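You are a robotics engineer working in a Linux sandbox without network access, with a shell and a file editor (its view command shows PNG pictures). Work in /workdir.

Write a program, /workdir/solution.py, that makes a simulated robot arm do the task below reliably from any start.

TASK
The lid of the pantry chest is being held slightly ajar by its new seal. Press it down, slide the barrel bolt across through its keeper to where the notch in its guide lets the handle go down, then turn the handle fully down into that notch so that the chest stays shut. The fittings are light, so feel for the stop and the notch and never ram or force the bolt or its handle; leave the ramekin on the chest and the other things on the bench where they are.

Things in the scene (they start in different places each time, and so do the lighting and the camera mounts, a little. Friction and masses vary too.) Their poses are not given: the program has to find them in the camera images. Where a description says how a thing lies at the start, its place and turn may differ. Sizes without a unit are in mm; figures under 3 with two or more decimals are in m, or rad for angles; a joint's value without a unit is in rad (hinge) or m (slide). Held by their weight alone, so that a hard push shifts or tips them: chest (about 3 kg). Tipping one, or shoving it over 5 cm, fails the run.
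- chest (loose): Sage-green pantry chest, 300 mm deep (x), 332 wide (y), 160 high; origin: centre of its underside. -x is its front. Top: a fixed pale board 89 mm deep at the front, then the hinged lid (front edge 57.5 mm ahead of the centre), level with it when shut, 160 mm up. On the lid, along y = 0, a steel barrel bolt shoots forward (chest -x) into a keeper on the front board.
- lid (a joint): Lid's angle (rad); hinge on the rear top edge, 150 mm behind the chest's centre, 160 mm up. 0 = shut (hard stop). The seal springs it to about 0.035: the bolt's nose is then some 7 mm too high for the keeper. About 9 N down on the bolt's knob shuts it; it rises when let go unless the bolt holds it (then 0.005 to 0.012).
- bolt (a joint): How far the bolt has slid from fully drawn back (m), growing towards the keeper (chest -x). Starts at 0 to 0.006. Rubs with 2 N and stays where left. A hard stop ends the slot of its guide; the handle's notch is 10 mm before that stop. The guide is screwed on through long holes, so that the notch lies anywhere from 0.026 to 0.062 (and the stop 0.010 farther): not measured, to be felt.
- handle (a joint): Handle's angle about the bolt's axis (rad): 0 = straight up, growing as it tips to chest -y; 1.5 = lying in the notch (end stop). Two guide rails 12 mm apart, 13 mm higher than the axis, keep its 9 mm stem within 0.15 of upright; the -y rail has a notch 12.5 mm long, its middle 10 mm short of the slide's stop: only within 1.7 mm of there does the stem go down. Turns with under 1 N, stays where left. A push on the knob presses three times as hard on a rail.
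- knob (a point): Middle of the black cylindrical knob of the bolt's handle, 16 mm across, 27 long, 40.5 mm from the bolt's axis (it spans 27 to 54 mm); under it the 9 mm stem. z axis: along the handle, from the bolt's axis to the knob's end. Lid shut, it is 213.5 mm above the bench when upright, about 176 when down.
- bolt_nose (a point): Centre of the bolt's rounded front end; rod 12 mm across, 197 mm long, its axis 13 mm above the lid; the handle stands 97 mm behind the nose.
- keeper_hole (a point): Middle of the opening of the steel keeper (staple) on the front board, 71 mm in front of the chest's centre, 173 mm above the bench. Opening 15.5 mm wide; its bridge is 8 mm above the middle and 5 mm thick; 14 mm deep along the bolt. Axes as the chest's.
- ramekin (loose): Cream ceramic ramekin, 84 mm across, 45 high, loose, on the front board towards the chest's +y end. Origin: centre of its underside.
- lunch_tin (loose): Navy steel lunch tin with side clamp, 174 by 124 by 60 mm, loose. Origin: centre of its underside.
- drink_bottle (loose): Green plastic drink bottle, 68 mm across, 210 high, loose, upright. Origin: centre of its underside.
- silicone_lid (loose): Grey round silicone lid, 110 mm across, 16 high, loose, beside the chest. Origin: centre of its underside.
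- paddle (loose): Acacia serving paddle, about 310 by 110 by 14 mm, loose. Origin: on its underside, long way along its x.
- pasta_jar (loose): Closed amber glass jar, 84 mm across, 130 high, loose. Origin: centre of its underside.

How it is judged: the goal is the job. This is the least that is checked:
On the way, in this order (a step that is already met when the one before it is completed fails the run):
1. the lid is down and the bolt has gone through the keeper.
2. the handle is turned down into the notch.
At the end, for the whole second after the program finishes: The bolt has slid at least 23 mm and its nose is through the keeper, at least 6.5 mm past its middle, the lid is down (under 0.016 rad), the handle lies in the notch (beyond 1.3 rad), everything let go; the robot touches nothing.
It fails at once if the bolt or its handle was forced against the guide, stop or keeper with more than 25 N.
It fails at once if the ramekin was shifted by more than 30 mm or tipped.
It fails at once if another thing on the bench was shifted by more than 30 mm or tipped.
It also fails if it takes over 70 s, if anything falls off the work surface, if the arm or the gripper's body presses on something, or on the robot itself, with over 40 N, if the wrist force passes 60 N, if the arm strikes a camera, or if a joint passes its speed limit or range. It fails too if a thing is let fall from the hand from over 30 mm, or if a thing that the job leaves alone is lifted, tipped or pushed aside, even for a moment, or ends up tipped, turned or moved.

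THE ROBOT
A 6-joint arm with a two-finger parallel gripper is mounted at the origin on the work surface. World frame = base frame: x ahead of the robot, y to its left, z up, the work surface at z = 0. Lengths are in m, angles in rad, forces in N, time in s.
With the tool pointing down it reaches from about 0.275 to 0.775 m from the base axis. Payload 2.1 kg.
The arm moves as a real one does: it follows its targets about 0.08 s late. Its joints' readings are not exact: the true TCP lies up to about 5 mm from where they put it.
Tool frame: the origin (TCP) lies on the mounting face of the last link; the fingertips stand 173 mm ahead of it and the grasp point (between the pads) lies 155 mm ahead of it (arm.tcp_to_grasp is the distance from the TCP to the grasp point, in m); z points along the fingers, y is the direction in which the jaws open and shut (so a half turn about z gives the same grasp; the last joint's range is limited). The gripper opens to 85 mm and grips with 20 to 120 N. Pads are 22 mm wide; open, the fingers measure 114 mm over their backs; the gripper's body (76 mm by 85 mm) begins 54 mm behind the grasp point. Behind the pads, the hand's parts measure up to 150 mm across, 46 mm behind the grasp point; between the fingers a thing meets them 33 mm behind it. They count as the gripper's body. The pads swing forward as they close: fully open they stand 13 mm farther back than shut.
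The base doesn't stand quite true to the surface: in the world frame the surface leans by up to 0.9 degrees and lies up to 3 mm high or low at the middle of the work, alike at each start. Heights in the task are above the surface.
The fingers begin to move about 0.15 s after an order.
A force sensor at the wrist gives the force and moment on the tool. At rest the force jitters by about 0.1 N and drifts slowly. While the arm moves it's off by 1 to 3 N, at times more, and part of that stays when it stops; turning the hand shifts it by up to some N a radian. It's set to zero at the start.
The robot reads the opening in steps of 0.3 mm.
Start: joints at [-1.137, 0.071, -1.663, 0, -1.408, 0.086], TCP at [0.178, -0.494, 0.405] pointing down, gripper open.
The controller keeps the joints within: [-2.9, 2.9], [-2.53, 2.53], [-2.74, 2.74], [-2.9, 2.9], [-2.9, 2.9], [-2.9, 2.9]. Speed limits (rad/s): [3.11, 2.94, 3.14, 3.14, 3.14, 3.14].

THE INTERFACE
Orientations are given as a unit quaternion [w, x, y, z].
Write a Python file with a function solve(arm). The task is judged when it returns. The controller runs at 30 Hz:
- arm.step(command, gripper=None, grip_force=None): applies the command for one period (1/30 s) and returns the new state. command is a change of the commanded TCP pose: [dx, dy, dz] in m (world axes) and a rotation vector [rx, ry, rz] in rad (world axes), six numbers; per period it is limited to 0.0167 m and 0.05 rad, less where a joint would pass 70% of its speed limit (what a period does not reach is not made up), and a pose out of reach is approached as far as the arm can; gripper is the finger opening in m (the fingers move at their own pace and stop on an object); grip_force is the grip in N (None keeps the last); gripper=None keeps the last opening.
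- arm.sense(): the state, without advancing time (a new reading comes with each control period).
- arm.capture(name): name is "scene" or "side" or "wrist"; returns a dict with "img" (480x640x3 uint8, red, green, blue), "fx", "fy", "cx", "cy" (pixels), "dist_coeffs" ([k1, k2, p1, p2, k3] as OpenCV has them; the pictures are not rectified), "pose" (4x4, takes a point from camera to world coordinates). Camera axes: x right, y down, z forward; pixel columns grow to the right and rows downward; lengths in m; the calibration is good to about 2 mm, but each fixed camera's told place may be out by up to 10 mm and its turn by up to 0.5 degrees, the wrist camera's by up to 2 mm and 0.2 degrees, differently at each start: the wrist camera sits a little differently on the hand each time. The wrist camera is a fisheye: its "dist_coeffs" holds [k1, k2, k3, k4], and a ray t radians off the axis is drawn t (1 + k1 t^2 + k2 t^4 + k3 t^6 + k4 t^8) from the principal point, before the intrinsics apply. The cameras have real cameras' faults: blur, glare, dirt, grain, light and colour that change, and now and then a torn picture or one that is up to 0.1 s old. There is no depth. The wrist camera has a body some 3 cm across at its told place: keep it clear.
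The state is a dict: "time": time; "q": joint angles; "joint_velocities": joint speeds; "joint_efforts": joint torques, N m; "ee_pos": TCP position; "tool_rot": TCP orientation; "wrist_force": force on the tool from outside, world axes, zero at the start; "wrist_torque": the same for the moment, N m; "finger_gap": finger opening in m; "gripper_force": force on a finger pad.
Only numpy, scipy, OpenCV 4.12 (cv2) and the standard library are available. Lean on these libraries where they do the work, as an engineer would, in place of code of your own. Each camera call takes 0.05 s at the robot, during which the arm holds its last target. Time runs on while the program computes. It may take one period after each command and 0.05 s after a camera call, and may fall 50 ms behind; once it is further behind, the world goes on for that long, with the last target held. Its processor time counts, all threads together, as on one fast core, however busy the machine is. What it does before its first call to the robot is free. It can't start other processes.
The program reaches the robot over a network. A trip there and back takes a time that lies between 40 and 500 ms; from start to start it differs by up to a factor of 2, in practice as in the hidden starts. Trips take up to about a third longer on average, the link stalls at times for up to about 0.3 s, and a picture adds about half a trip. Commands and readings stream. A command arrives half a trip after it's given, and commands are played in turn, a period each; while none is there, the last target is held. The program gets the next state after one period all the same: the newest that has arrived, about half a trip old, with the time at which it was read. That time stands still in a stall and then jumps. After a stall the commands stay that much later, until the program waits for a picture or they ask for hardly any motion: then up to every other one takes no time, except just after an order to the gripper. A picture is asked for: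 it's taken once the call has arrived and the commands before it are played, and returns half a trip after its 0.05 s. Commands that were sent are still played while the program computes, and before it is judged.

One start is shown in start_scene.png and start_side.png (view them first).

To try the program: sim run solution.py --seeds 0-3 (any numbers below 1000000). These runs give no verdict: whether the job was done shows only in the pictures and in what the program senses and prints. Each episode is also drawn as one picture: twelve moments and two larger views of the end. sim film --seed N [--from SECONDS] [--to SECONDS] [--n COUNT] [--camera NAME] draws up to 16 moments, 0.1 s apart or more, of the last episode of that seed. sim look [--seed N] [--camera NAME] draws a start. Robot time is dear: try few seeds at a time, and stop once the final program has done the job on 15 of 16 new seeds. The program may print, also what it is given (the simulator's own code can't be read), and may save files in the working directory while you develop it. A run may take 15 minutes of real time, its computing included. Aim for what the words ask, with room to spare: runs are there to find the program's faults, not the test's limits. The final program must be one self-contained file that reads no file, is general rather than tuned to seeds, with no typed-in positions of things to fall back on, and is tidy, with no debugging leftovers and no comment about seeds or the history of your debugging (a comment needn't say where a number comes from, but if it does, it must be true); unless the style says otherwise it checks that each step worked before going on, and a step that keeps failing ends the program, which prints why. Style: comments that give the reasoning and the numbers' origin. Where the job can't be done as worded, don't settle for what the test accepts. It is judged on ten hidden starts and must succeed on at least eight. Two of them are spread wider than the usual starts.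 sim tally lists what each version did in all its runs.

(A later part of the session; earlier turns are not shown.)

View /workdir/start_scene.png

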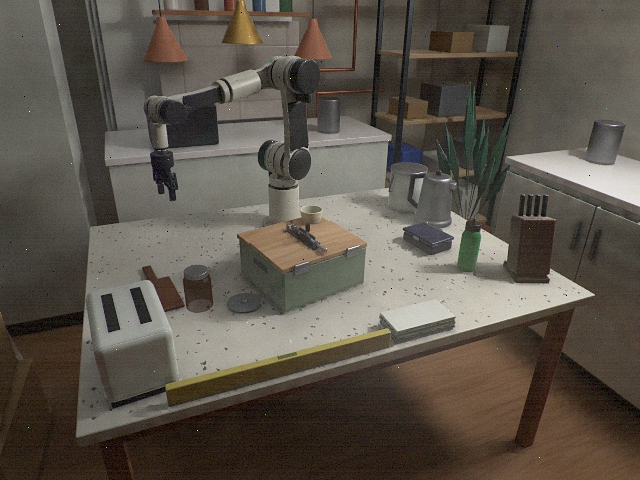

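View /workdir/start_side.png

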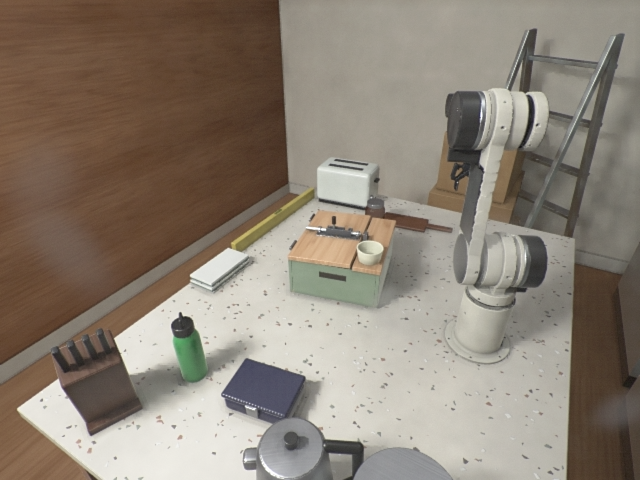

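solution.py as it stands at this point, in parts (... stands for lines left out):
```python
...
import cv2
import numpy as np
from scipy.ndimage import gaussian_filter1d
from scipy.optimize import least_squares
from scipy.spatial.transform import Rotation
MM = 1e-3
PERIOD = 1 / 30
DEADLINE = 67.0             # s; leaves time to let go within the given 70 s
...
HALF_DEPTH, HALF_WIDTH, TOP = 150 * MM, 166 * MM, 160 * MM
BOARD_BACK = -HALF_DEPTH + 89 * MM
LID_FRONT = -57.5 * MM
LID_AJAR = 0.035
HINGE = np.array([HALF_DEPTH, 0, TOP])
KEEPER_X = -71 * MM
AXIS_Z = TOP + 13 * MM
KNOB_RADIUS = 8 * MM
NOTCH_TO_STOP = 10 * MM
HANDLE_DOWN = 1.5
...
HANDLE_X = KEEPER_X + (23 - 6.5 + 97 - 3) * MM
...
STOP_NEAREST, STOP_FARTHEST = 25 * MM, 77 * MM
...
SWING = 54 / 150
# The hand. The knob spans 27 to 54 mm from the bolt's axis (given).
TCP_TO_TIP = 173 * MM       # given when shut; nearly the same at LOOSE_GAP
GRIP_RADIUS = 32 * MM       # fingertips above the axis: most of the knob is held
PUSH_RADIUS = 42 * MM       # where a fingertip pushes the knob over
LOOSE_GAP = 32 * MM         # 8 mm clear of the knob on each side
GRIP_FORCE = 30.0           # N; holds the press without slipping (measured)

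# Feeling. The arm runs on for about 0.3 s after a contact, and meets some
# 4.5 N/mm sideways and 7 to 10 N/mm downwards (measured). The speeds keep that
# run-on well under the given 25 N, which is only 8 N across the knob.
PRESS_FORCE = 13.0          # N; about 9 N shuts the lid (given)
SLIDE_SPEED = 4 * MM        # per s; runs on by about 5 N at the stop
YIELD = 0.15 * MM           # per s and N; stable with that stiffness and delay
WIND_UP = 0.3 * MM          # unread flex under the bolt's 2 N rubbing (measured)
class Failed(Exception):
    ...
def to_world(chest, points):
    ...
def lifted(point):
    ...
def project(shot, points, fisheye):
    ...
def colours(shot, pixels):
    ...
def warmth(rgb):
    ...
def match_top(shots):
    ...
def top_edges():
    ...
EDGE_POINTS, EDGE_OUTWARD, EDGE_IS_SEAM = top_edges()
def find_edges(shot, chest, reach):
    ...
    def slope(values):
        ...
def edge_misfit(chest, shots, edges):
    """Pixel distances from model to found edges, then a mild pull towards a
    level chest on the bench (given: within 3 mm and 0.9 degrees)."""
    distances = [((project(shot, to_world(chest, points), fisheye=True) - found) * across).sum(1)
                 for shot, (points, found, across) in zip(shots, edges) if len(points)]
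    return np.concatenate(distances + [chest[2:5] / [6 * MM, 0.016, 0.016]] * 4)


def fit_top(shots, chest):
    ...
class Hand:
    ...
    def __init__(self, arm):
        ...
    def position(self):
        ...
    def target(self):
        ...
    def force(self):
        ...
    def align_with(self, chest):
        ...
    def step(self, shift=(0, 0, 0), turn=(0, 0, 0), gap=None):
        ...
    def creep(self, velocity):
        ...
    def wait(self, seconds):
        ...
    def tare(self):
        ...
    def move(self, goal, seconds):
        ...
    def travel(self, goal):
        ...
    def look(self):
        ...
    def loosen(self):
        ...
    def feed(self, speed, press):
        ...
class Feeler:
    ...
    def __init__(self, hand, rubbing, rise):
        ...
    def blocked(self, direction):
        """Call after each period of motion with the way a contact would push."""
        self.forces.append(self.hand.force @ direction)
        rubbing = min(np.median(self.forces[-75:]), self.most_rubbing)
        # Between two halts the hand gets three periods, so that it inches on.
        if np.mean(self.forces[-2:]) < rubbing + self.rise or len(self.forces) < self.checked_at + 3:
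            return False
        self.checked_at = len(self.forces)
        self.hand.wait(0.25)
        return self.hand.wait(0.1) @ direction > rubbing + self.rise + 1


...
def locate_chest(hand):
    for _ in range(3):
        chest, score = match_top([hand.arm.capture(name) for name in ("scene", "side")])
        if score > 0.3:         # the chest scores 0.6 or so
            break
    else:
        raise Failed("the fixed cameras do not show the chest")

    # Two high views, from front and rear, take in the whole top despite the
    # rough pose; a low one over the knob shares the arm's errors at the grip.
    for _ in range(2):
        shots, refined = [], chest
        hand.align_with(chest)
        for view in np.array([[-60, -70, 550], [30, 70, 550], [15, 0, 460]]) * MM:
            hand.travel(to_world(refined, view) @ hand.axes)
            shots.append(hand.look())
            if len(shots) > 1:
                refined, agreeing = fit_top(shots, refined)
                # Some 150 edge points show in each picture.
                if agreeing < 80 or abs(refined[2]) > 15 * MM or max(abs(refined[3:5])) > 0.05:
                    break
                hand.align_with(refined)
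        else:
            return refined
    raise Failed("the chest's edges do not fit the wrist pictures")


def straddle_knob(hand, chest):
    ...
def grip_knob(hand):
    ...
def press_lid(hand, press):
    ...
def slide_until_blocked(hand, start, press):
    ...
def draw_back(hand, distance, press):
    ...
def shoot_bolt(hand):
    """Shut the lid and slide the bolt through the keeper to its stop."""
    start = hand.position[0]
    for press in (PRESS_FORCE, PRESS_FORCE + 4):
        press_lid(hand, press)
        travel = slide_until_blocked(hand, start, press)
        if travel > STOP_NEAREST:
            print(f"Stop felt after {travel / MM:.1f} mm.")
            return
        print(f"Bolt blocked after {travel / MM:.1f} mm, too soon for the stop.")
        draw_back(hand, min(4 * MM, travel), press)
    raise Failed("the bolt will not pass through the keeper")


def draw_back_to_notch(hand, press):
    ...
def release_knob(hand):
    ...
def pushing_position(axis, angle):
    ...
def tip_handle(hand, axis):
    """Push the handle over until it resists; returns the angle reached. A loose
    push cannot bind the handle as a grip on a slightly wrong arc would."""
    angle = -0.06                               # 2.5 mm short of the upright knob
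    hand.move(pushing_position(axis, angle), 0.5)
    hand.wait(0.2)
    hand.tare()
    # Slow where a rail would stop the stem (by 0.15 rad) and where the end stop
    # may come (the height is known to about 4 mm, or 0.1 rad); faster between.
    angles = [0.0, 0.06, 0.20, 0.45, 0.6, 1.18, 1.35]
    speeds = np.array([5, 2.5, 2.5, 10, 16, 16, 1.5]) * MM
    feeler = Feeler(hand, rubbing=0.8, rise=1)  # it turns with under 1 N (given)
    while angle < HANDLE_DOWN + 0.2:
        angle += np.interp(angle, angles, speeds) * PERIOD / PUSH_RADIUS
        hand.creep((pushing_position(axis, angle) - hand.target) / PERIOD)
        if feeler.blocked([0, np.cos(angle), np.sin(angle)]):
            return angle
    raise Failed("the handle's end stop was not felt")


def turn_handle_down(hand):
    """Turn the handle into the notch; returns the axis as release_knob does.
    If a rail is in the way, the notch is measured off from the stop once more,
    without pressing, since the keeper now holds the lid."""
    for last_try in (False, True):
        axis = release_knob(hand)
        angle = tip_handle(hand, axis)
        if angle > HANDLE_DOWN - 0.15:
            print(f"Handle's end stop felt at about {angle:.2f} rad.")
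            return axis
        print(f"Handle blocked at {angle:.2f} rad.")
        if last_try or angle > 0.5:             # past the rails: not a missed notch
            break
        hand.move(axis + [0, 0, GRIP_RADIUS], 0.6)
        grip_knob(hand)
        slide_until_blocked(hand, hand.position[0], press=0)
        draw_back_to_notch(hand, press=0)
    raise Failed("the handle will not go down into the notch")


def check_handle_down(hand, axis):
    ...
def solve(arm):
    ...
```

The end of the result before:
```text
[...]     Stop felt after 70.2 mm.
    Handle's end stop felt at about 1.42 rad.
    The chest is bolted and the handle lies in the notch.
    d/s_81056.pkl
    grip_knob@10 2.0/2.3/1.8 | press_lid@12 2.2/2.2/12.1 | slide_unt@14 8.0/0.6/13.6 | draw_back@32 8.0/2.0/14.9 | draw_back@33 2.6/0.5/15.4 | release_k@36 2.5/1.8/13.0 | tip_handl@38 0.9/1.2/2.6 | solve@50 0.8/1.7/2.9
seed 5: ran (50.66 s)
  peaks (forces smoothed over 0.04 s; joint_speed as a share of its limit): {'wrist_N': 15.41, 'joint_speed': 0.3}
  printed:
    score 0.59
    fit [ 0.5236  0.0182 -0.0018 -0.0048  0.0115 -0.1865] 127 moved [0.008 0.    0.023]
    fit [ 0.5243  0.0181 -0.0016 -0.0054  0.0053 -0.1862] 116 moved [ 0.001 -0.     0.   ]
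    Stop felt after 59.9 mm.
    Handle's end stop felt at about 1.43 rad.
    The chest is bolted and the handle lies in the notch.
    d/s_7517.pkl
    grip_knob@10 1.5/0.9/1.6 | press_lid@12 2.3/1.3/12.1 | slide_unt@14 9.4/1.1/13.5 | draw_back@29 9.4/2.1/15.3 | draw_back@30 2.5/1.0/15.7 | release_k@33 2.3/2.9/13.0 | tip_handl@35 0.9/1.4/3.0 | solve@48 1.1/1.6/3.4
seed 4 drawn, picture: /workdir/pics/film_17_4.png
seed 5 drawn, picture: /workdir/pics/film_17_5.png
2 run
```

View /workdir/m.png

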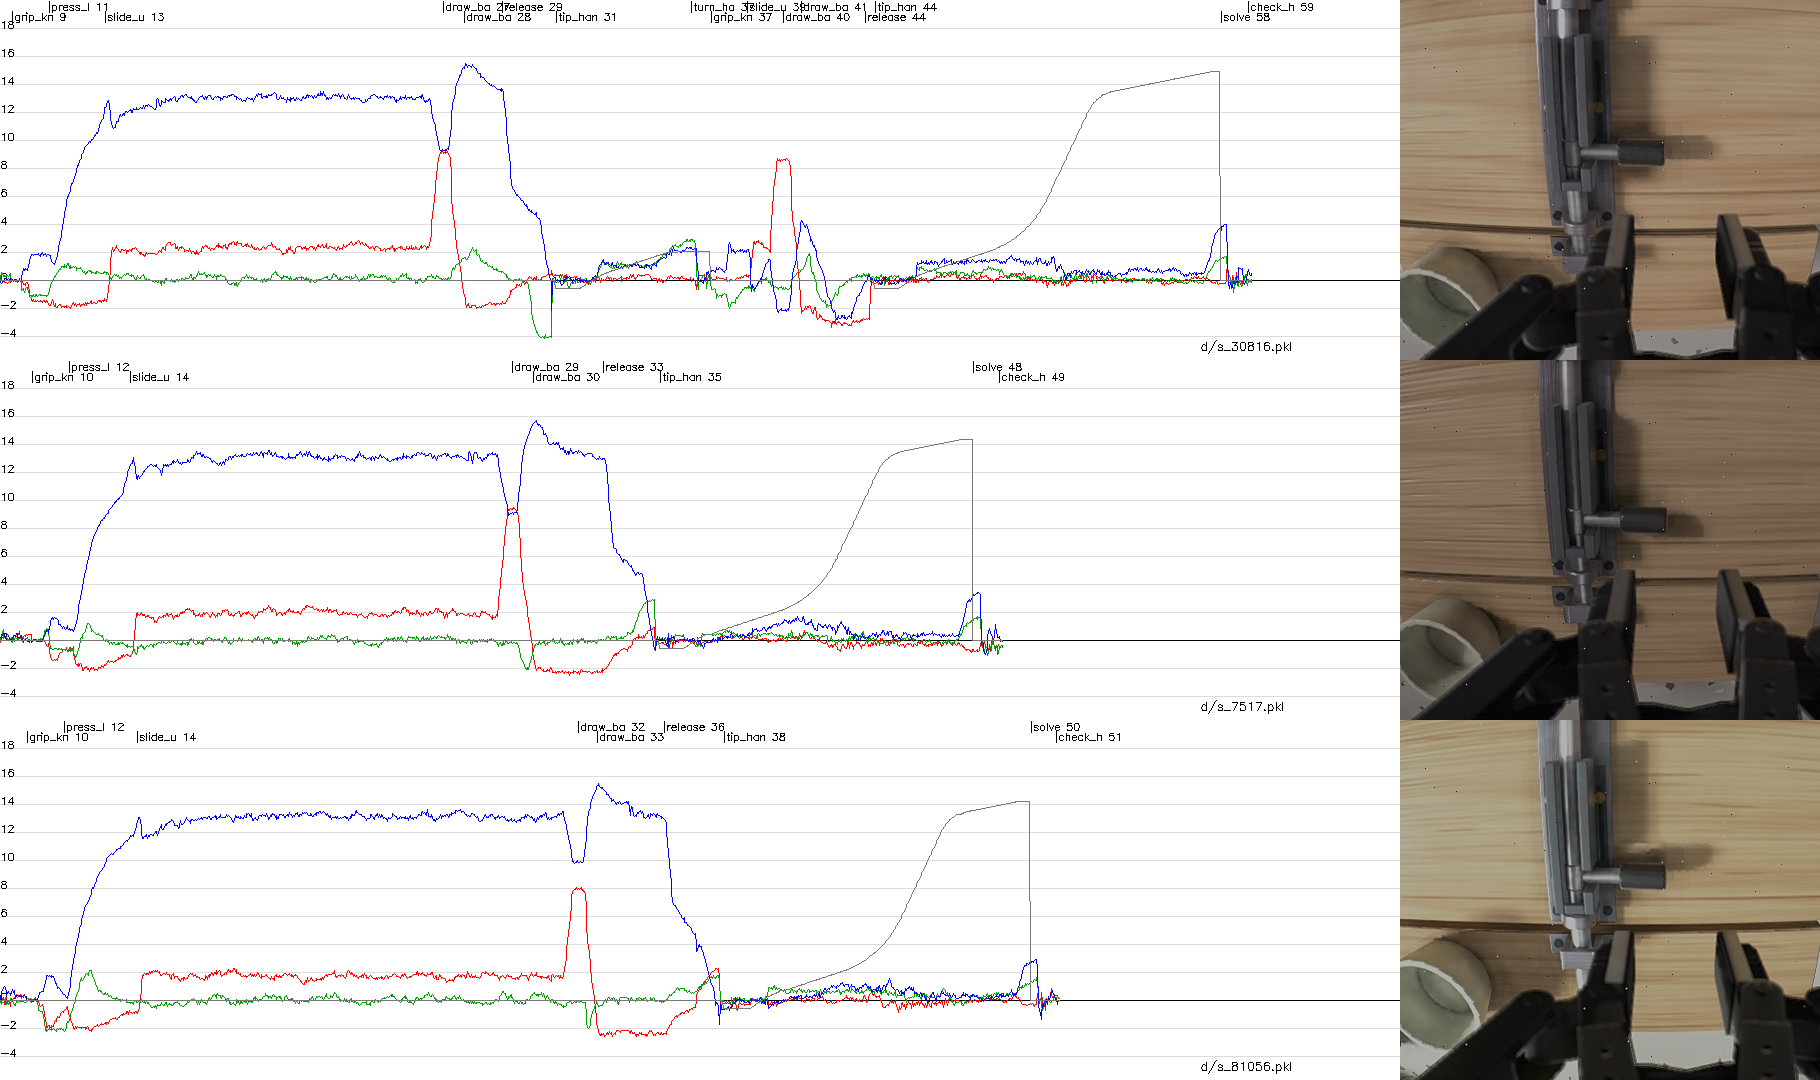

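```bash
cd /workdir; python3 - <<'E'
s=open('solution.py').read()
def rep(a,b):
    global s
    assert s.count(a)==1,a
    s=s.replace(a,b)
rep("0.6, 1.18, 1.35]","0.6, 1.13, END_STOP_FROM]")
rep("16, 16, 1.5]","16, 16, 1.8]")
rep('''(by 0.15 rad) and where the end stop
    # may come (the height is known to about 4 mm, or 0.1 rad); faster between.''','''(by 0.15 rad) and where the end stop
    # may come; faster between.''')
rep("# Feeling. The","""# The handle's angle is reckoned from the fingertip's height, which is out by up
# to 4 mm, or 0.1 rad (measured). Its end stop is sought within twice that.
END_STOP_FROM, END_STOP_TO = HANDLE_DOWN - 0.2, HANDLE_DOWN + 0.2

# Feeling. The""")
rep("while angle < HANDLE_DOWN + 0.2","while angle < END_STOP_TO")
rep("angle > HANDLE_DOWN - 0.15","angle > END_STOP_FROM")
rep('''print(f"Handle's end stop felt at about {angle:.2f} rad.")''','''push = np.linalg.norm(hand.force)
            print(f"Handle's end stop felt at about {angle:.2f} rad, with {push:.1f} N.")''')
rep('''Stop felt after {travel / MM:.1f} mm."''','''Stop felt after {travel / MM:.1f} mm, with {hand.force[0]:.1f} N."''')
rep("[chest[2:5] / [6 * MM, 0.016, 0.016]] * 4)","[level] * 4)")
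rep("    return np.concatenate(distances","    # Four small terms, since the robust loss would discount a single large one.\n    level = chest[2:5] / [6 * MM, 0.016, 0.016]\n    return np.concatenate(distances")
rep("if agreeing < 80","if agreeing < 70")
rep('''        if np.mean(self.forces[-2:]) < rubbing + self.rise or len(self.forces) < self.checked_at + 3:
''','''        just_checked = len(self.forces) < self.checked_at + 3
        if just_checked or np.mean(self.forces[-2:]) < rubbing + self.rise:
''')
open('solution.py','w').write(s)
E
sed -n '15,70p;285,500p' solution.py; sim run solution.py --seeds 100-103
cat > ends.py <<'E'
import cv2,numpy as np,glob,sys,os
I=[]
for s in sys.argv[1:]:
    f=max(glob.glob(f'pics/film_*_{s}.png'),key=os.path.getmtime); im=cv2.imread(f)[675:]
    im=np.hstack([im[:,:520],im[:,720:1120]]).copy(); cv2.putText(im,s,(90,20),0,.7,(0,255,255),2); I.append(im)
cv2.imwrite('m.png',np.vstack([np.hstack(I[i:i+2]) for i in range(0,len(I),2)]))
E
python3 ends.py 100 101 102 103
```

View /workdir/m.png

```text
"""
import cv2
import numpy as np
from scipy.ndimage import gaussian_filter1d
from scipy.optimize import least_squares
from scipy.spatial.transform import Rotation

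MM = 1e-3
PERIOD = 1 / 30
DEADLINE = 67.0             # s; leaves time to let go within the given 70 s

# The chest, in its own frame (-x is the front, the way the bolt shoots). Given.
HALF_DEPTH, HALF_WIDTH, TOP = 150 * MM, 166 * MM, 160 * MM
BOARD_BACK = -HALF_DEPTH + 89 * MM
LID_FRONT = -57.5 * MM
LID_AJAR = 0.035
HINGE = np.array([HALF_DEPTH, 0, TOP])
KEEPER_X = -71 * MM
AXIS_Z = TOP + 13 * MM
KNOB_RADIUS = 8 * MM
NOTCH_TO_STOP = 10 * MM
HANDLE_DOWN = 1.5
# Slid by 23 mm the nose is 6.5 mm past the keeper's middle; the handle stands
# 97 mm behind the nose; the bolt starts 3 +- 3 mm along.
HANDLE_X = KEEPER_X + (23 - 6.5 + 97 - 3) * MM
# The stop is 36 to 72 mm along, less a start of 0 to 6 mm; 5 mm spare each way.
STOP_NEAREST, STOP_FARTHEST = 25 * MM, 77 * MM
# 54 mm above the hinge and about 150 mm ahead of it, the knob swings forward by
# this share of the way that it goes down with the lid.
SWING = 54 / 150

# The hand. The knob spans 27 to 54 mm from the bolt's axis (given).
TCP_TO_TIP = 173 * MM       # given when shut; nearly the same at LOOSE_GAP
GRIP_RADIUS = 32 * MM       # fingertips above the axis: most of the knob is held
PUSH_RADIUS = 42 * MM       # where a fingertip pushes the knob over
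LOOSE_GAP = 32 * MM         # 8 mm clear of the knob on each side
GRIP_FORCE = 30.0           # N; holds the press without slipping (measured)

# The handle's angle is reckoned from the fingertip's height, which is out by up
# to 4 mm, or 0.1 rad (measured). Its end stop is sought within twice that.
END_STOP_FROM, END_STOP_TO = HANDLE_DOWN - 0.2, HANDLE_DOWN + 0.2

# Feeling. The arm runs on for about 0.3 s after a contact, and meets some
# 4.5 N/mm sideways and 7 to 10 N/mm downwards (measured). The speeds keep that
# run-on well under the given 25 N, which is only 8 N across the knob.
PRESS_FORCE = 13.0          # N; about 9 N shuts the lid (given)
SLIDE_SPEED = 4 * MM        # per s; runs on by about 5 N at the stop
YIELD = 0.15 * MM           # per s and N; stable with that stiffness and delay
WIND_UP = 0.3 * MM          # unread flex under the bolt's 2 N rubbing (measured)


class Failed(Exception):
    """A step did not work; the message says why."""


# ------------------------------------------------------------------- seeing

    def look(self):
        self.wait(0.2)          # a picture may be 0.1 s older than its pose
        return self.arm.capture("wrist")

    def loosen(self):
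        self.step(gap=LOOSE_GAP)
        for _ in range(60):
            self.creep((0, 0, 0))
            if abs(self.state["finger_gap"] - LOOSE_GAP) < 1 * MM:
                return
        raise Failed("the fingers did not reach their opening")

    def feed(self, speed, press):
        """One period along the bolt with the knob in hand, pressing down with
        `press` and giving way sideways so that the stem stays off the rails."""
        _, sideways, upward = self.force
        self.creep((speed, YIELD * sideways, YIELD * (upward - press)))


class Feeler:
    """Tells a hard contact from rubbing and from the force sensor's errors.

    The median of the last 2.5 s of motion follows both rubbing and drift, up to
    three times the expected `rubbing`. A force `rise` above it halts the hand.
    After the run-on a real contact pushes back harder still; noise does not."""

    def __init__(self, hand, rubbing, rise):
        self.hand, self.rise, self.most_rubbing = hand, rise, 3 * rubbing
        self.forces = [rubbing] * 30
        self.checked_at = 0

    def blocked(self, direction):
        """Call after each period of motion with the way a contact would push."""
        self.forces.append(self.hand.force @ direction)
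        rubbing = min(np.median(self.forces[-75:]), self.most_rubbing)
        # Between two halts the hand gets three periods, so that it inches on.
        just_checked = len(self.forces) < self.checked_at + 3
        if just_checked or np.mean(self.forces[-2:]) < rubbing + self.rise:
            return False
        self.checked_at = len(self.forces)
        self.hand.wait(0.25)
        return self.hand.wait(0.1) @ direction > rubbing + self.rise + 1


# ------------------------------------------------------------------ the job

def locate_chest(hand):
    for _ in range(3):
        chest, score = match_top([hand.arm.capture(name) for name in ("scene", "side")])
        if score > 0.3:         # the chest scores 0.6 or so
            break
    else:
        raise Failed("the fixed cameras do not show the chest")

    # Two high views, from front and rear, take in the whole top despite the
    # rough pose; a low one over the knob shares the arm's errors at the grip.
    for _ in range(2):
        shots, refined = [], chest
        hand.align_with(chest)
        for view in np.array([[-60, -70, 550], [30, 70, 550], [15, 0, 460]]) * MM:
            hand.travel(to_world(refined, view) @ hand.axes)
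            shots.append(hand.look())
            if len(shots) > 1:
                refined, agreeing = fit_top(shots, refined)
                # Some 150 edge points show in each picture.
                if agreeing < 70 or abs(refined[2]) > 15 * MM or max(abs(refined[3:5])) > 0.05:
                    break
                hand.align_with(refined)
        else:
            return refined
    raise Failed("the chest's edges do not fit the wrist pictures")


def straddle_knob(hand, chest):
    """Bring the loose fingers down on both sides of the knob. Across the bolt
    the 22 mm pads take up its unknown start without pushing it along."""
    tips = to_world(chest, lifted(np.array([HANDLE_X, 0, AXIS_Z + GRIP_RADIUS])))
    goal = tips @ hand.axes + [0, 0, TCP_TO_TIP]
    hand.step(gap=LOOSE_GAP)
    hand.travel(goal + [0, 0, 30 * MM])         # 8 mm over the knob's end
    hand.loosen()
    hand.tare()
    feeler = Feeler(hand, rubbing=0, rise=3)
    while hand.target[2] > goal[2]:
        hand.creep((0, 0, -20 * MM))
        if feeler.blocked([0, 0, 1]):
            raise Failed("a finger met something on its way down around the knob")
    hand.wait(0.3)
    hand.tare()


def grip_knob(hand):
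    """Close gently, giving way sideways until the handle is upright and unloaded."""
    for gap in np.linspace(24 * MM, 10 * MM, 24):
        hand.step(gap=gap)
    for _ in range(20):
        hand.creep((0, 1.5 * YIELD * hand.force[1], 0))
    gap = hand.state["finger_gap"]
    if abs(gap - 2 * KNOB_RADIUS) > 3 * MM:
        raise Failed(f"the fingers closed to {gap / MM:.1f} mm, not on the knob")


def press_lid(hand, press):
    """Press down, ever slower as the force nears `press`. Whether that shut the
    lid far enough shows next, when the nose does or does not enter the keeper."""
    start = hand.position[2]
    while hand.force[2] < press - 1:
        along, sideways, upward = hand.force
        speed = np.clip(0.4 * (press - upward), 1, 3.5) * MM
        hand.creep((YIELD * along - SWING * speed, YIELD * sideways, -speed))
        if start - hand.position[2] > 9 * MM:   # the lid has 3.8 mm to go here
            raise Failed("the knob slipped in the fingers while pressing")


def slide_until_blocked(hand, start, press):
    """Slide forward until something holds the bolt; returns the way from `start`."""
    # It rubs with 2 N (given); the reading wavers by 0.5 N (measured).
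    feeler = Feeler(hand, rubbing=2, rise=2)
    while start - hand.position[0] < STOP_FARTHEST:
        hand.feed(-SLIDE_SPEED, press)
        if feeler.blocked([1, 0, 0]):
            return start - hand.position[0]
    raise Failed("no stop was felt within the bolt's travel")


def draw_back(hand, distance, press):
    """Draw the bolt back by the arm's measured position, slowing near the end
    so that the late readings cause no overshoot."""
    goal = hand.position[0] + distance + WIND_UP
    while goal - hand.position[0] > 0.2 * MM:
        hand.feed(np.clip(1.5 * (goal - hand.position[0]), 0.7 * MM, 5 * MM), press)
        if hand.force[0] < -9:
            raise Failed("the bolt jammed while being drawn back")


def shoot_bolt(hand):
    """Shut the lid and slide the bolt through the keeper to its stop."""
    start = hand.position[0]
    for press in (PRESS_FORCE, PRESS_FORCE + 4):
        press_lid(hand, press)
        travel = slide_until_blocked(hand, start, press)
        if travel > STOP_NEAREST:
            print(f"Stop felt after {travel / MM:.1f} mm, with {hand.force[0]:.1f} N.")
            return
        print(f"Bolt blocked after {travel / MM:.1f} mm, too soon for the stop.")
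        draw_back(hand, min(4 * MM, travel), press)
    raise Failed("the bolt will not pass through the keeper")


def draw_back_to_notch(hand, press):
    """Count the 10 mm from where the load on the stop is gone on the way back:
    that leaves out whatever flexed or slipped while the bolt bore on it."""
    while hand.force[0] > 0:
        hand.feed(3 * MM, press)
    draw_back(hand, NOTCH_TO_STOP, press)


def release_knob(hand):
    """Let the lid rise until the keeper holds it, giving way so as not to drag
    the bolt, then open. Returns the TCP position that would put the fingertips
    on the bolt's axis under the handle."""
    start = hand.position[2]
    while hand.force[2] > 2:
        along, sideways, upward = hand.force
        rise = min(0.35 * upward, 3) * MM
        hand.creep((YIELD * along + SWING * rise, YIELD * sideways, rise))
        if hand.position[2] - start > 4 * MM:   # bolted, it rises about 2 mm
            raise Failed("the bolt does not hold the lid down")
    axis = hand.position - [0, 0, GRIP_RADIUS]
    hand.loosen()
    return axis


def pushing_position(axis, angle):
    """TCP position at which the inner edge of the +y fingertip touches the
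    knob's flank when the handle stands at `angle`."""
    sin, cos = np.sin(angle), np.cos(angle)
    return axis + [0, KNOB_RADIUS * cos - PUSH_RADIUS * sin - LOOSE_GAP / 2,
                   KNOB_RADIUS * sin + PUSH_RADIUS * cos]


def tip_handle(hand, axis):
    """Push the handle over until it resists; returns the angle reached. A loose
    push cannot bind the handle as a grip on a slightly wrong arc would."""
    angle = -0.06                               # 2.5 mm short of the upright knob
    hand.move(pushing_position(axis, angle), 0.5)
    hand.wait(0.2)
    hand.tare()
    # Slow where a rail would stop the stem (by 0.15 rad) and where the end stop
    # may come; faster between.
    angles = [0.0, 0.06, 0.20, 0.45, 0.6, 1.13, END_STOP_FROM]
    speeds = np.array([5, 2.5, 2.5, 10, 16, 16, 1.8]) * MM
    feeler = Feeler(hand, rubbing=0.8, rise=1)  # it turns with under 1 N (given)
    while angle < END_STOP_TO:
        angle += np.interp(angle, angles, speeds) * PERIOD / PUSH_RADIUS
        hand.creep((pushing_position(axis, angle) - hand.target) / PERIOD)
        if feeler.blocked([0, np.cos(angle), np.sin(angle)]):
            return angle
    raise Failed("the handle's end stop was not felt")


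def turn_handle_down(hand):
    """Turn the handle into the notch; returns the axis as release_knob does.
    If a rail is in the way, the notch is measured off from the stop once more,
    without pressing, since the keeper now holds the lid."""
    for last_try in (False, True):
        axis = release_knob(hand)
        angle = tip_handle(hand, axis)
        if angle > END_STOP_FROM:
            push = np.linalg.norm(hand.force)
            print(f"Handle's end stop felt at about {angle:.2f} rad, with {push:.1f} N.")
            return axis
        print(f"Handle blocked at {angle:.2f} rad.")
        if last_try or angle > 0.5:             # past the rails: not a missed notch
            break
seed 100: ran (50.58 s)
  peaks (forces smoothed over 0.04 s; joint_speed as a share of its limit): {'wrist_N': 15.14, 'joint_speed': 0.24}
  printed:
    Stop felt after 56.6 mm, with 7.6 N.
    Handle's end stop felt at about 1.47 rad, with 3.6 N.
    The chest is bolted and the handle lies in the notch.
seed 101: ran (46.47 s)
  peaks (forces smoothed over 0.04 s; joint_speed as a share of its limit): {'wrist_N': 14.77, 'joint_speed': 0.23}
  printed:
    Stop felt after 42.1 mm, with 7.3 N.
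    Handle's end stop felt at about 1.47 rad, with 3.3 N.
    The chest is bolted and the handle lies in the notch.
seed 102: ran (48.99 s)
  peaks (forces smoothed over 0.04 s; joint_speed as a share of its limit): {'wrist_N': 15.5, 'joint_speed': 0.3}
  printed:
    Stop felt after 55.6 mm, with 8.9 N.
    Handle's end stop felt at about 1.42 rad, with 4.1 N.
    The chest is bolted and the handle lies in the notch.
seed 103: ran (52.06 s)
  peaks (forces smoothed over 0.04 s; joint_speed as a share of its limit): {'wrist_N': 15.34, 'joint_speed': 0.22}
  printed:
    Stop felt after 61.7 mm, with 8.9 N.
    Handle's end stop felt at about 1.46 rad, with 3.7 N.
    The chest is bolted and the handle lies in the notch.
seed 100 drawn, picture: /workdir/pics/film_21_100.png
seed 101 drawn, picture: /workdir/pics/film_21_101.png
seed 102 drawn, picture: /workdir/pics/film_21_102.png
seed 103 drawn, picture: /workdir/pics/film_21_103.png
4 run
```

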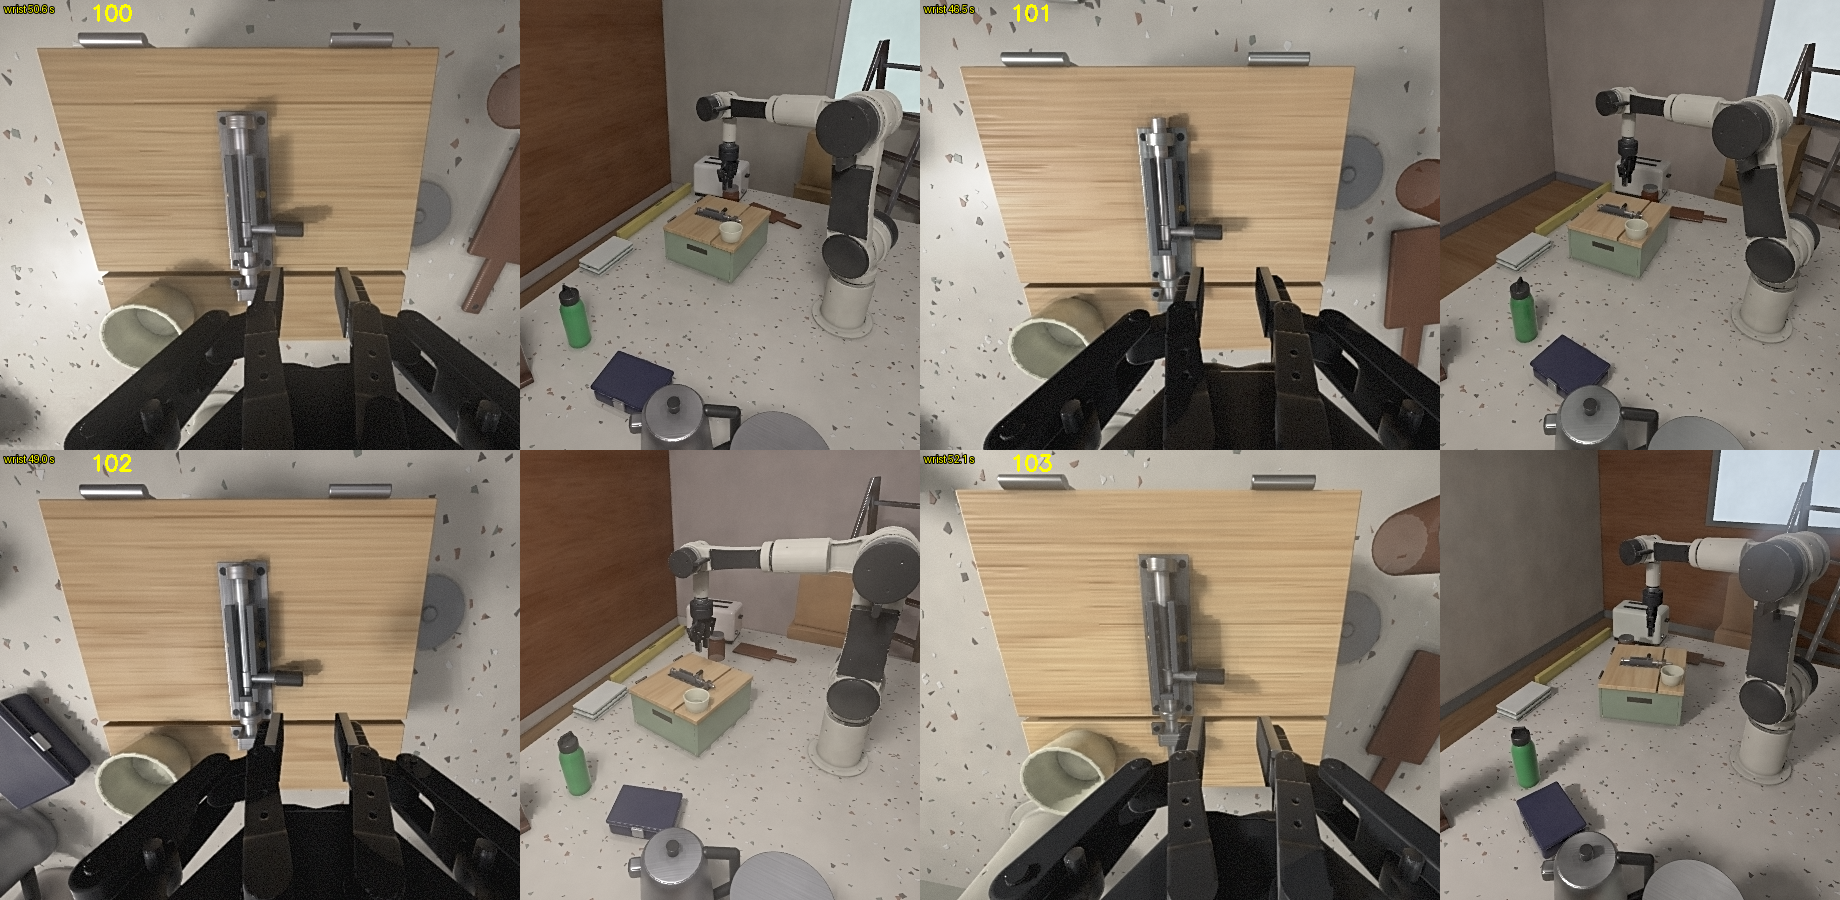

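```bash
cd /workdir; sim run solution.py --seeds 104-109 | grep -v drawn; python3 ends.py 104 105 106 107 108 109
```

View /workdir/m.png

```text
seed 104: ran (54.03 s)
  peaks (forces smoothed over 0.04 s; joint_speed as a share of its limit): {'wrist_N': 15.39, 'joint_speed': 0.3}
  printed:
    Stop felt after 66.5 mm, with 8.5 N.
    Handle's end stop felt at about 1.48 rad, with 4.0 N.
    The chest is bolted and the handle lies in the notch.
seed 105: ran (47.72 s)
  peaks (forces smoothed over 0.04 s; joint_speed as a share of its limit): {'wrist_N': 16.18, 'joint_speed': 0.25}
  printed:
    Stop felt after 42.5 mm, with 8.8 N.
    Handle's end stop felt at about 1.48 rad, with 4.4 N.
    The chest is bolted and the handle lies in the notch.
seed 106: ran (49.48 s)
  peaks (forces smoothed over 0.04 s; joint_speed as a share of its limit): {'wrist_N': 15.57, 'joint_speed': 0.25}
  printed:
    Stop felt after 48.8 mm, with 8.8 N.
    Handle's end stop felt at about 1.48 rad, with 4.0 N.
    The chest is bolted and the handle lies in the notch.
seed 107: ran (46.83 s)
  peaks (forces smoothed over 0.04 s; joint_speed as a share of its limit): {'wrist_N': 15.87, 'joint_speed': 0.27}
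  printed:
    Stop felt after 42.9 mm, with 9.5 N.
    Handle's end stop felt at about 1.45 rad, with 3.3 N.
    The chest is bolted and the handle lies in the notch.
seed 108: ran (52.43 s)
  peaks (forces smoothed over 0.04 s; joint_speed as a share of its limit): {'wrist_N': 16.23, 'joint_speed': 0.29}
  printed:
    Stop felt after 66.1 mm, with 9.7 N.
    Handle's end stop felt at about 1.44 rad, with 3.9 N.
    The chest is bolted and the handle lies in the notch.
seed 109: ran (46.12 s)
  peaks (forces smoothed over 0.04 s; joint_speed as a share of its limit): {'wrist_N': 16.29, 'joint_speed': 0.31}
  printed:
    Stop felt after 36.1 mm, with 9.2 N.
    Handle's end stop felt at about 1.47 rad, with 3.1 N.
    The chest is bolted and the handle lies in the notch.
6 run
```

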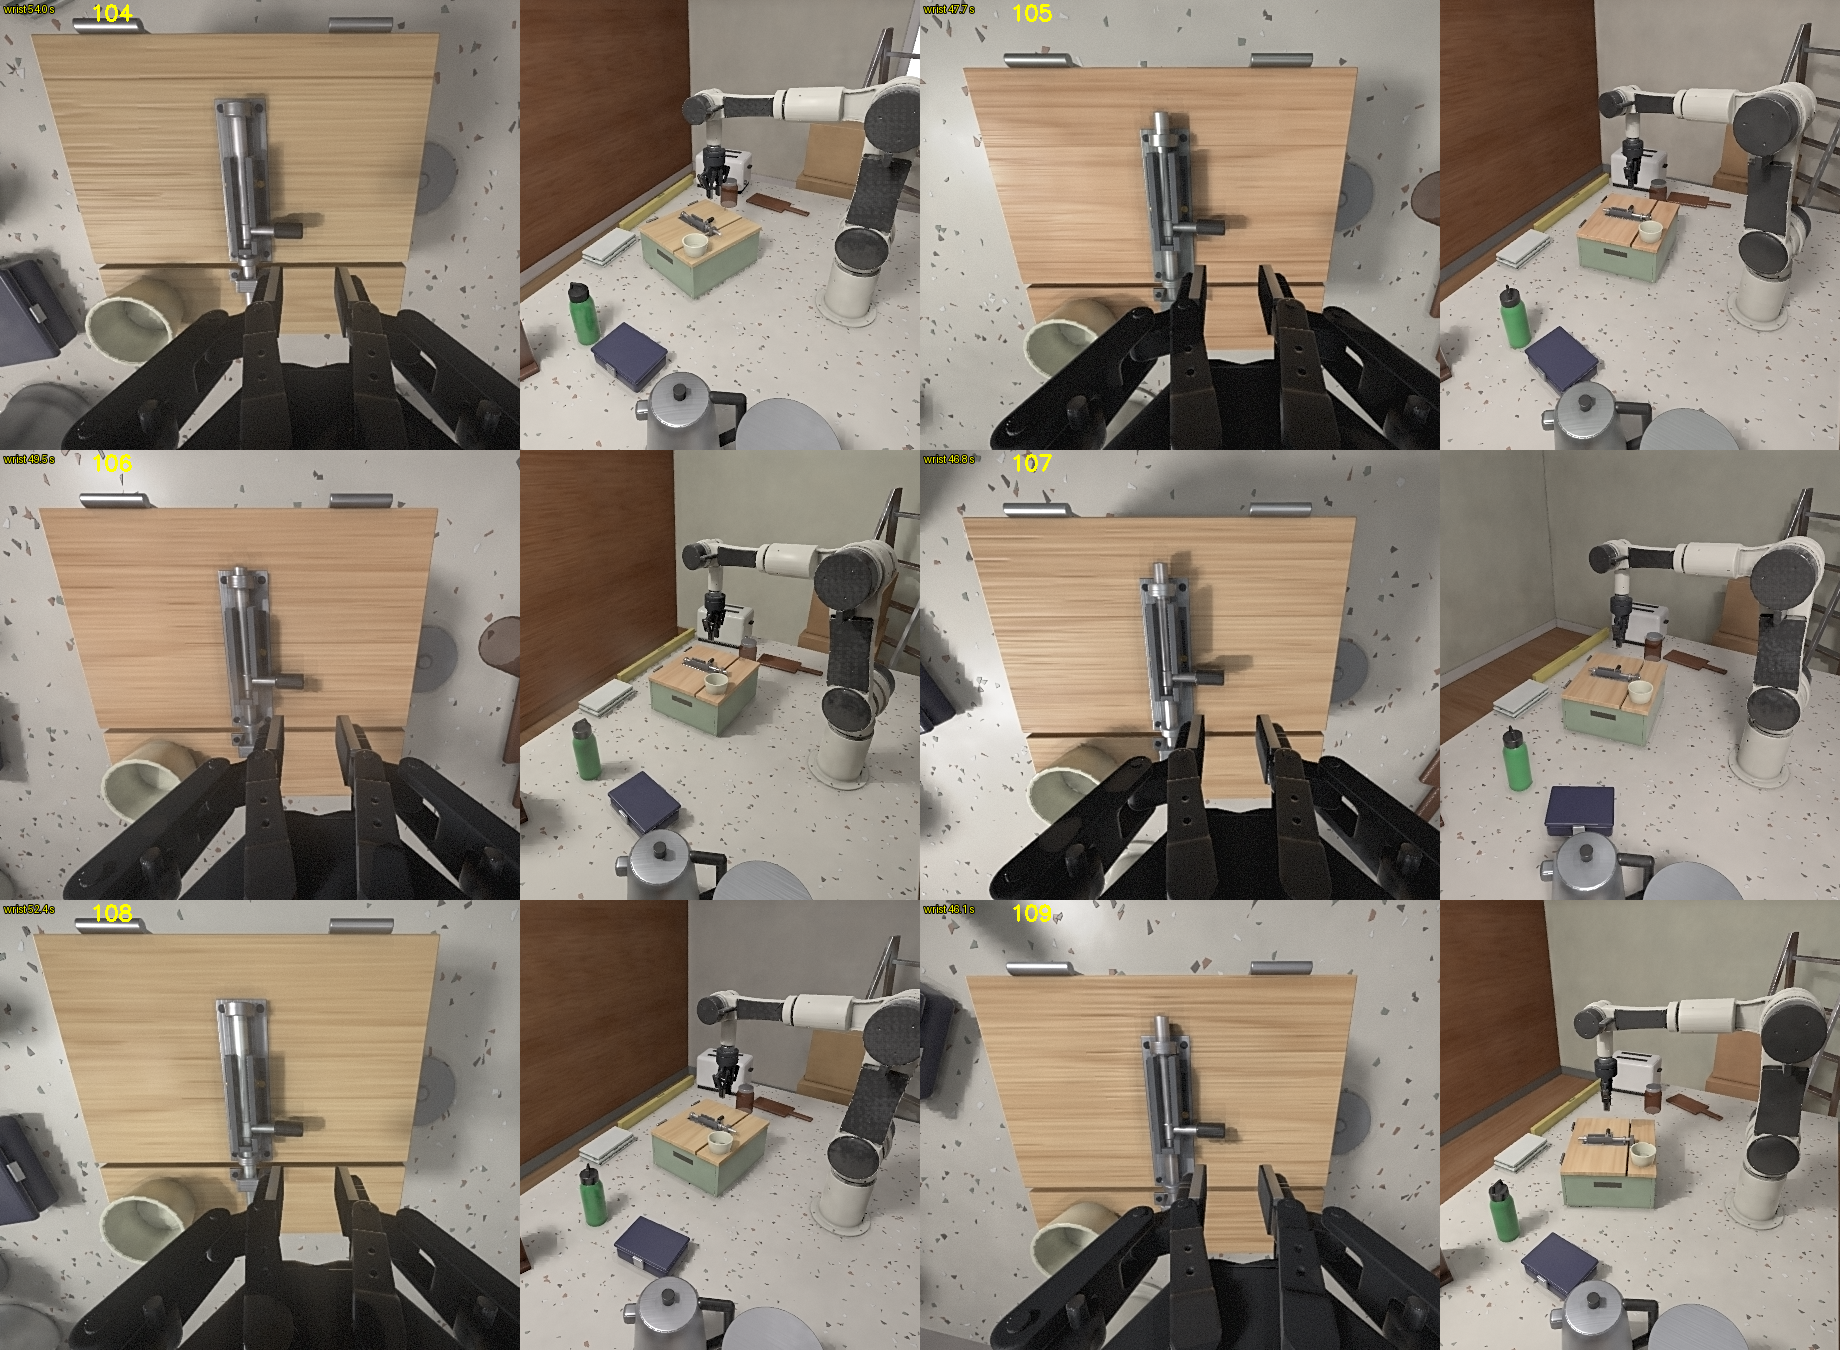

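```bash
cd /workdir; sim run solution.py --seeds 110-115 | grep -v drawn; python3 ends.py 110 111 112 113 114 115; sim tally
```

View /workdir/m.png

```text
seed 110: ran (46.65 s)
  peaks (forces smoothed over 0.04 s; joint_speed as a share of its limit): {'wrist_N': 15.26, 'joint_speed': 0.21}
  printed:
    Stop felt after 39.4 mm, with 8.2 N.
    Handle's end stop felt at about 1.49 rad, with 4.2 N.
    The chest is bolted and the handle lies in the notch.
seed 111: ran (48.57 s)
  peaks (forces smoothed over 0.04 s; joint_speed as a share of its limit): {'wrist_N': 15.72, 'joint_speed': 0.23}
  printed:
    Stop felt after 50.3 mm, with 7.9 N.
    Handle's end stop felt at about 1.46 rad, with 4.0 N.
    The chest is bolted and the handle lies in the notch.
seed 112: ran (51.42 s)
  peaks (forces smoothed over 0.04 s; joint_speed as a share of its limit): {'wrist_N': 15.86, 'joint_speed': 0.35}
  printed:
    Stop felt after 60.6 mm, with 8.0 N.
    Handle's end stop felt at about 1.48 rad, with 3.8 N.
    The chest is bolted and the handle lies in the notch.
seed 113: ran (51.13 s)
  peaks (forces smoothed over 0.04 s; joint_speed as a share of its limit): {'wrist_N': 15.7, 'joint_speed': 0.29}
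  printed:
    Stop felt after 57.7 mm, with 7.6 N.
    Handle's end stop felt at about 1.46 rad, with 3.7 N.
    The chest is bolted and the handle lies in the notch.
seed 114: ran (46.11 s)
  peaks (forces smoothed over 0.04 s; joint_speed as a share of its limit): {'wrist_N': 15.71, 'joint_speed': 0.25}
  printed:
    Stop felt after 42.1 mm, with 8.3 N.
    Handle's end stop felt at about 1.45 rad, with 4.5 N.
    The chest is bolted and the handle lies in the notch.
seed 115: ran (47.33 s)
  peaks (forces smoothed over 0.04 s; joint_speed as a share of its limit): {'wrist_N': 15.59, 'joint_speed': 0.26}
  printed:
    Stop felt after 48.5 mm, with 7.8 N.
    Handle's end stop felt at about 1.42 rad, with 4.3 N.
    The chest is bolted and the handle lies in the notch.
6 run
version 1, probe.py: 2 runs, on seeds 0-1; peak wrist force 1 N, highest fall 0 mm, largest shift of a thing to be left alone 0 mm
version 2, probe.py: 4 runs, on seeds 2-5; peak wrist force 2 N, highest fall 0 mm, largest shift of a thing to be left alone 0 mm
version 3, probe.py: 1 runs, on seeds 6; peak wrist force 21 N, highest fall 0 mm, largest shift of a thing to be left alone 0 mm
version 4, dev.py: 2 runs, on seeds 6-7; peak wrist force 18 N, highest fall 0 mm, largest shift of a thing to be left alone 0 mm
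version 5, fault_notch.py: 1 runs, on seeds 2; peak wrist force 18 N, highest fall 0 mm, largest shift of a thing to be left alone 0 mm
version 6, fault_press.py: 1 runs, on seeds 3; peak wrist force 12 N, highest fall 0 mm, largest shift of a thing to be left alone 0 mm
version 7, fault_notch.py: 1 runs, on seeds 4; peak wrist force 16 N, highest fall 0 mm, largest shift of a thing to be left alone 0 mm
version 8, dev.py: 2 runs, on seeds 0-1; peak wrist force 18 N, highest fall 0 mm, largest shift of a thing to be left alone 0 mm
version 9, fault_notch.py: 1 runs, on seeds 3; peak wrist force 16 N, highest fall 0 mm, largest shift of a thing to be left alone 0 mm
version 10, dev.py: 2 runs, on seeds 4-5; peak wrist force 15 N, highest fall 0 mm, largest shift of a thing to be left alone 0 mm
version 11, solution.py as it stands: 16 runs, on seeds 100-115; peak wrist force 16 N, highest fall 0 mm, largest shift of a thing to be left alone 0 mm
```

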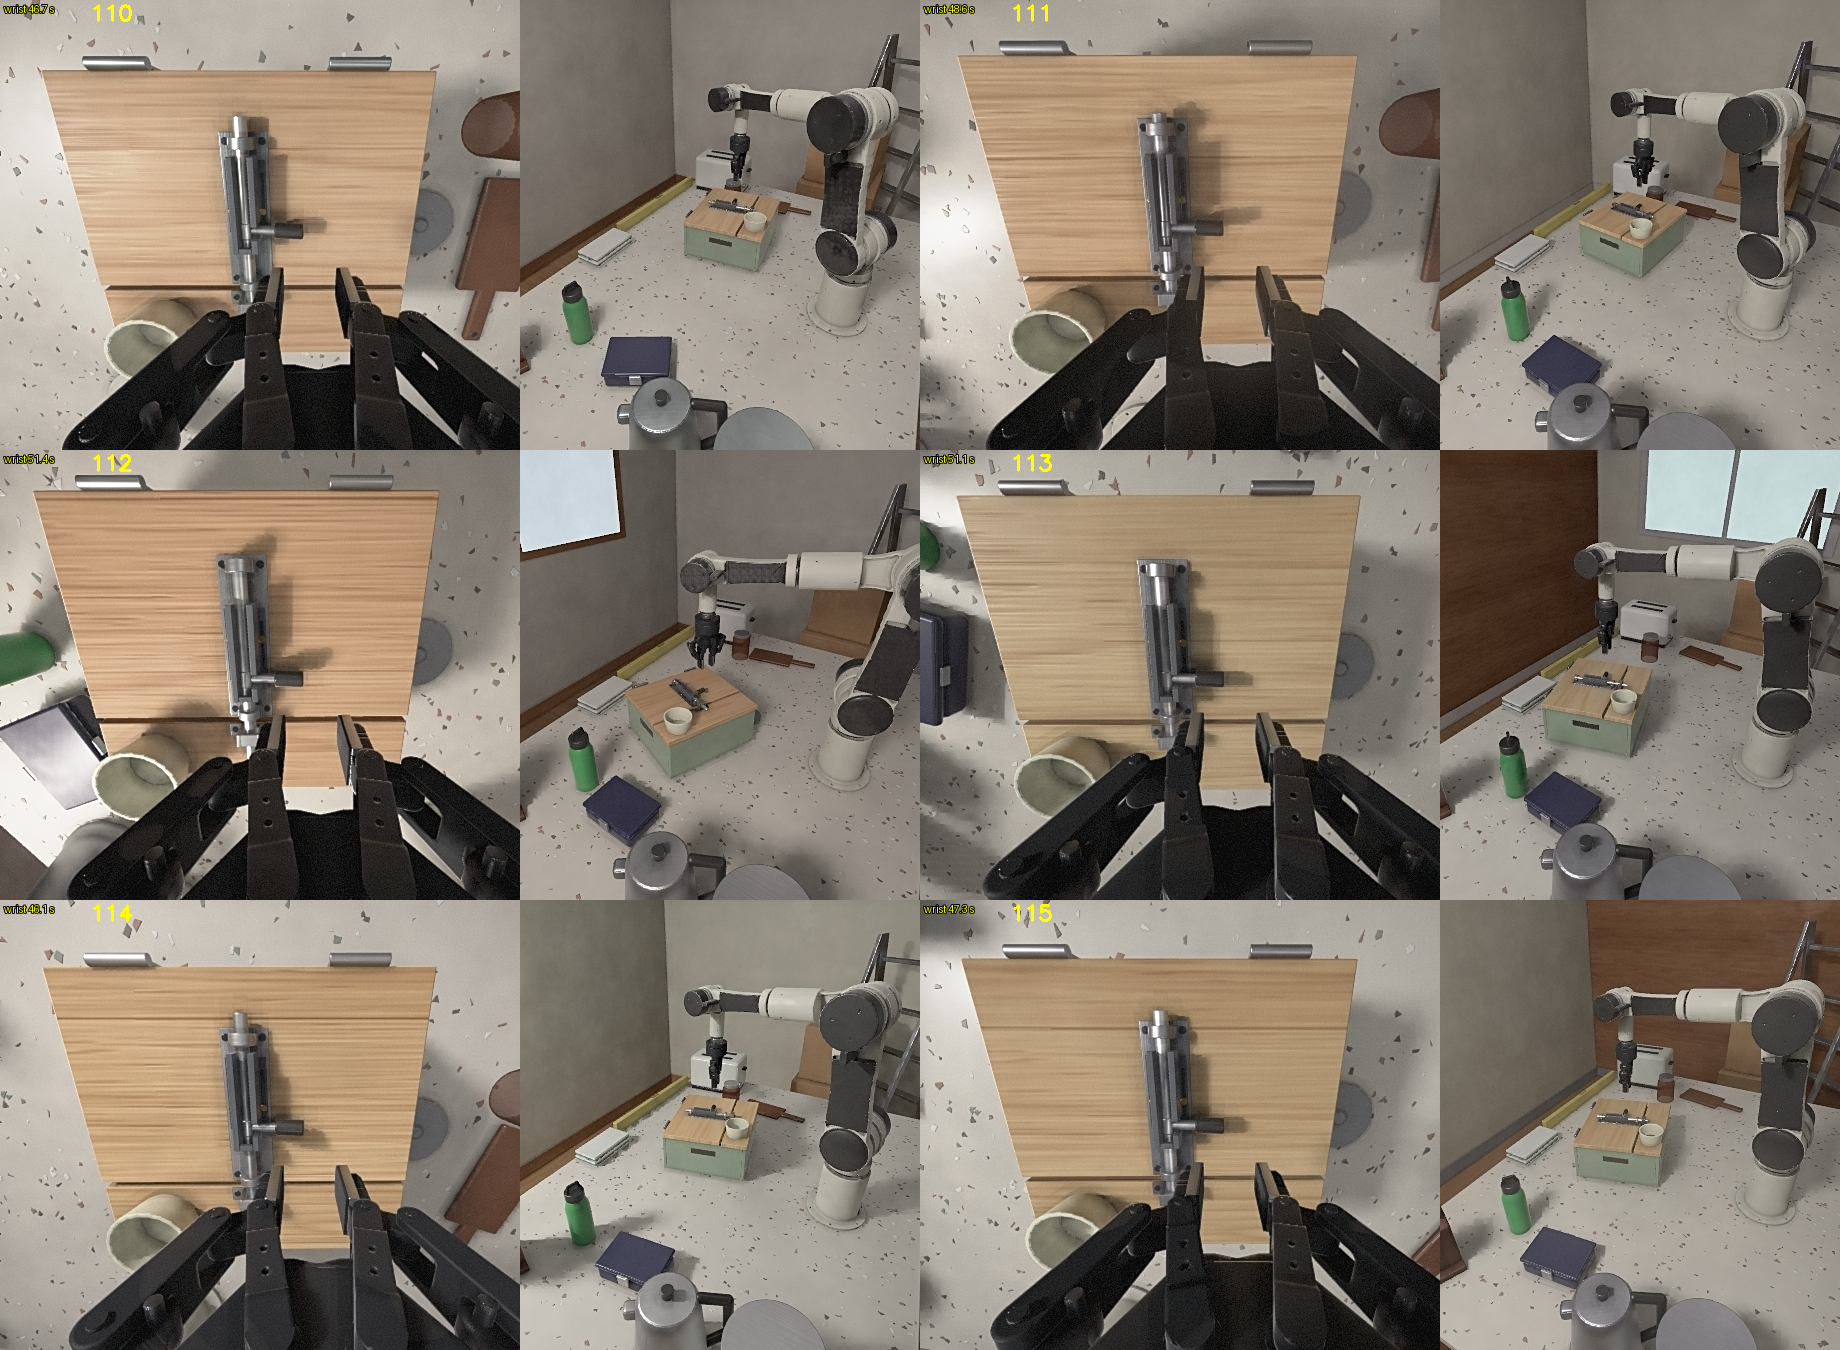

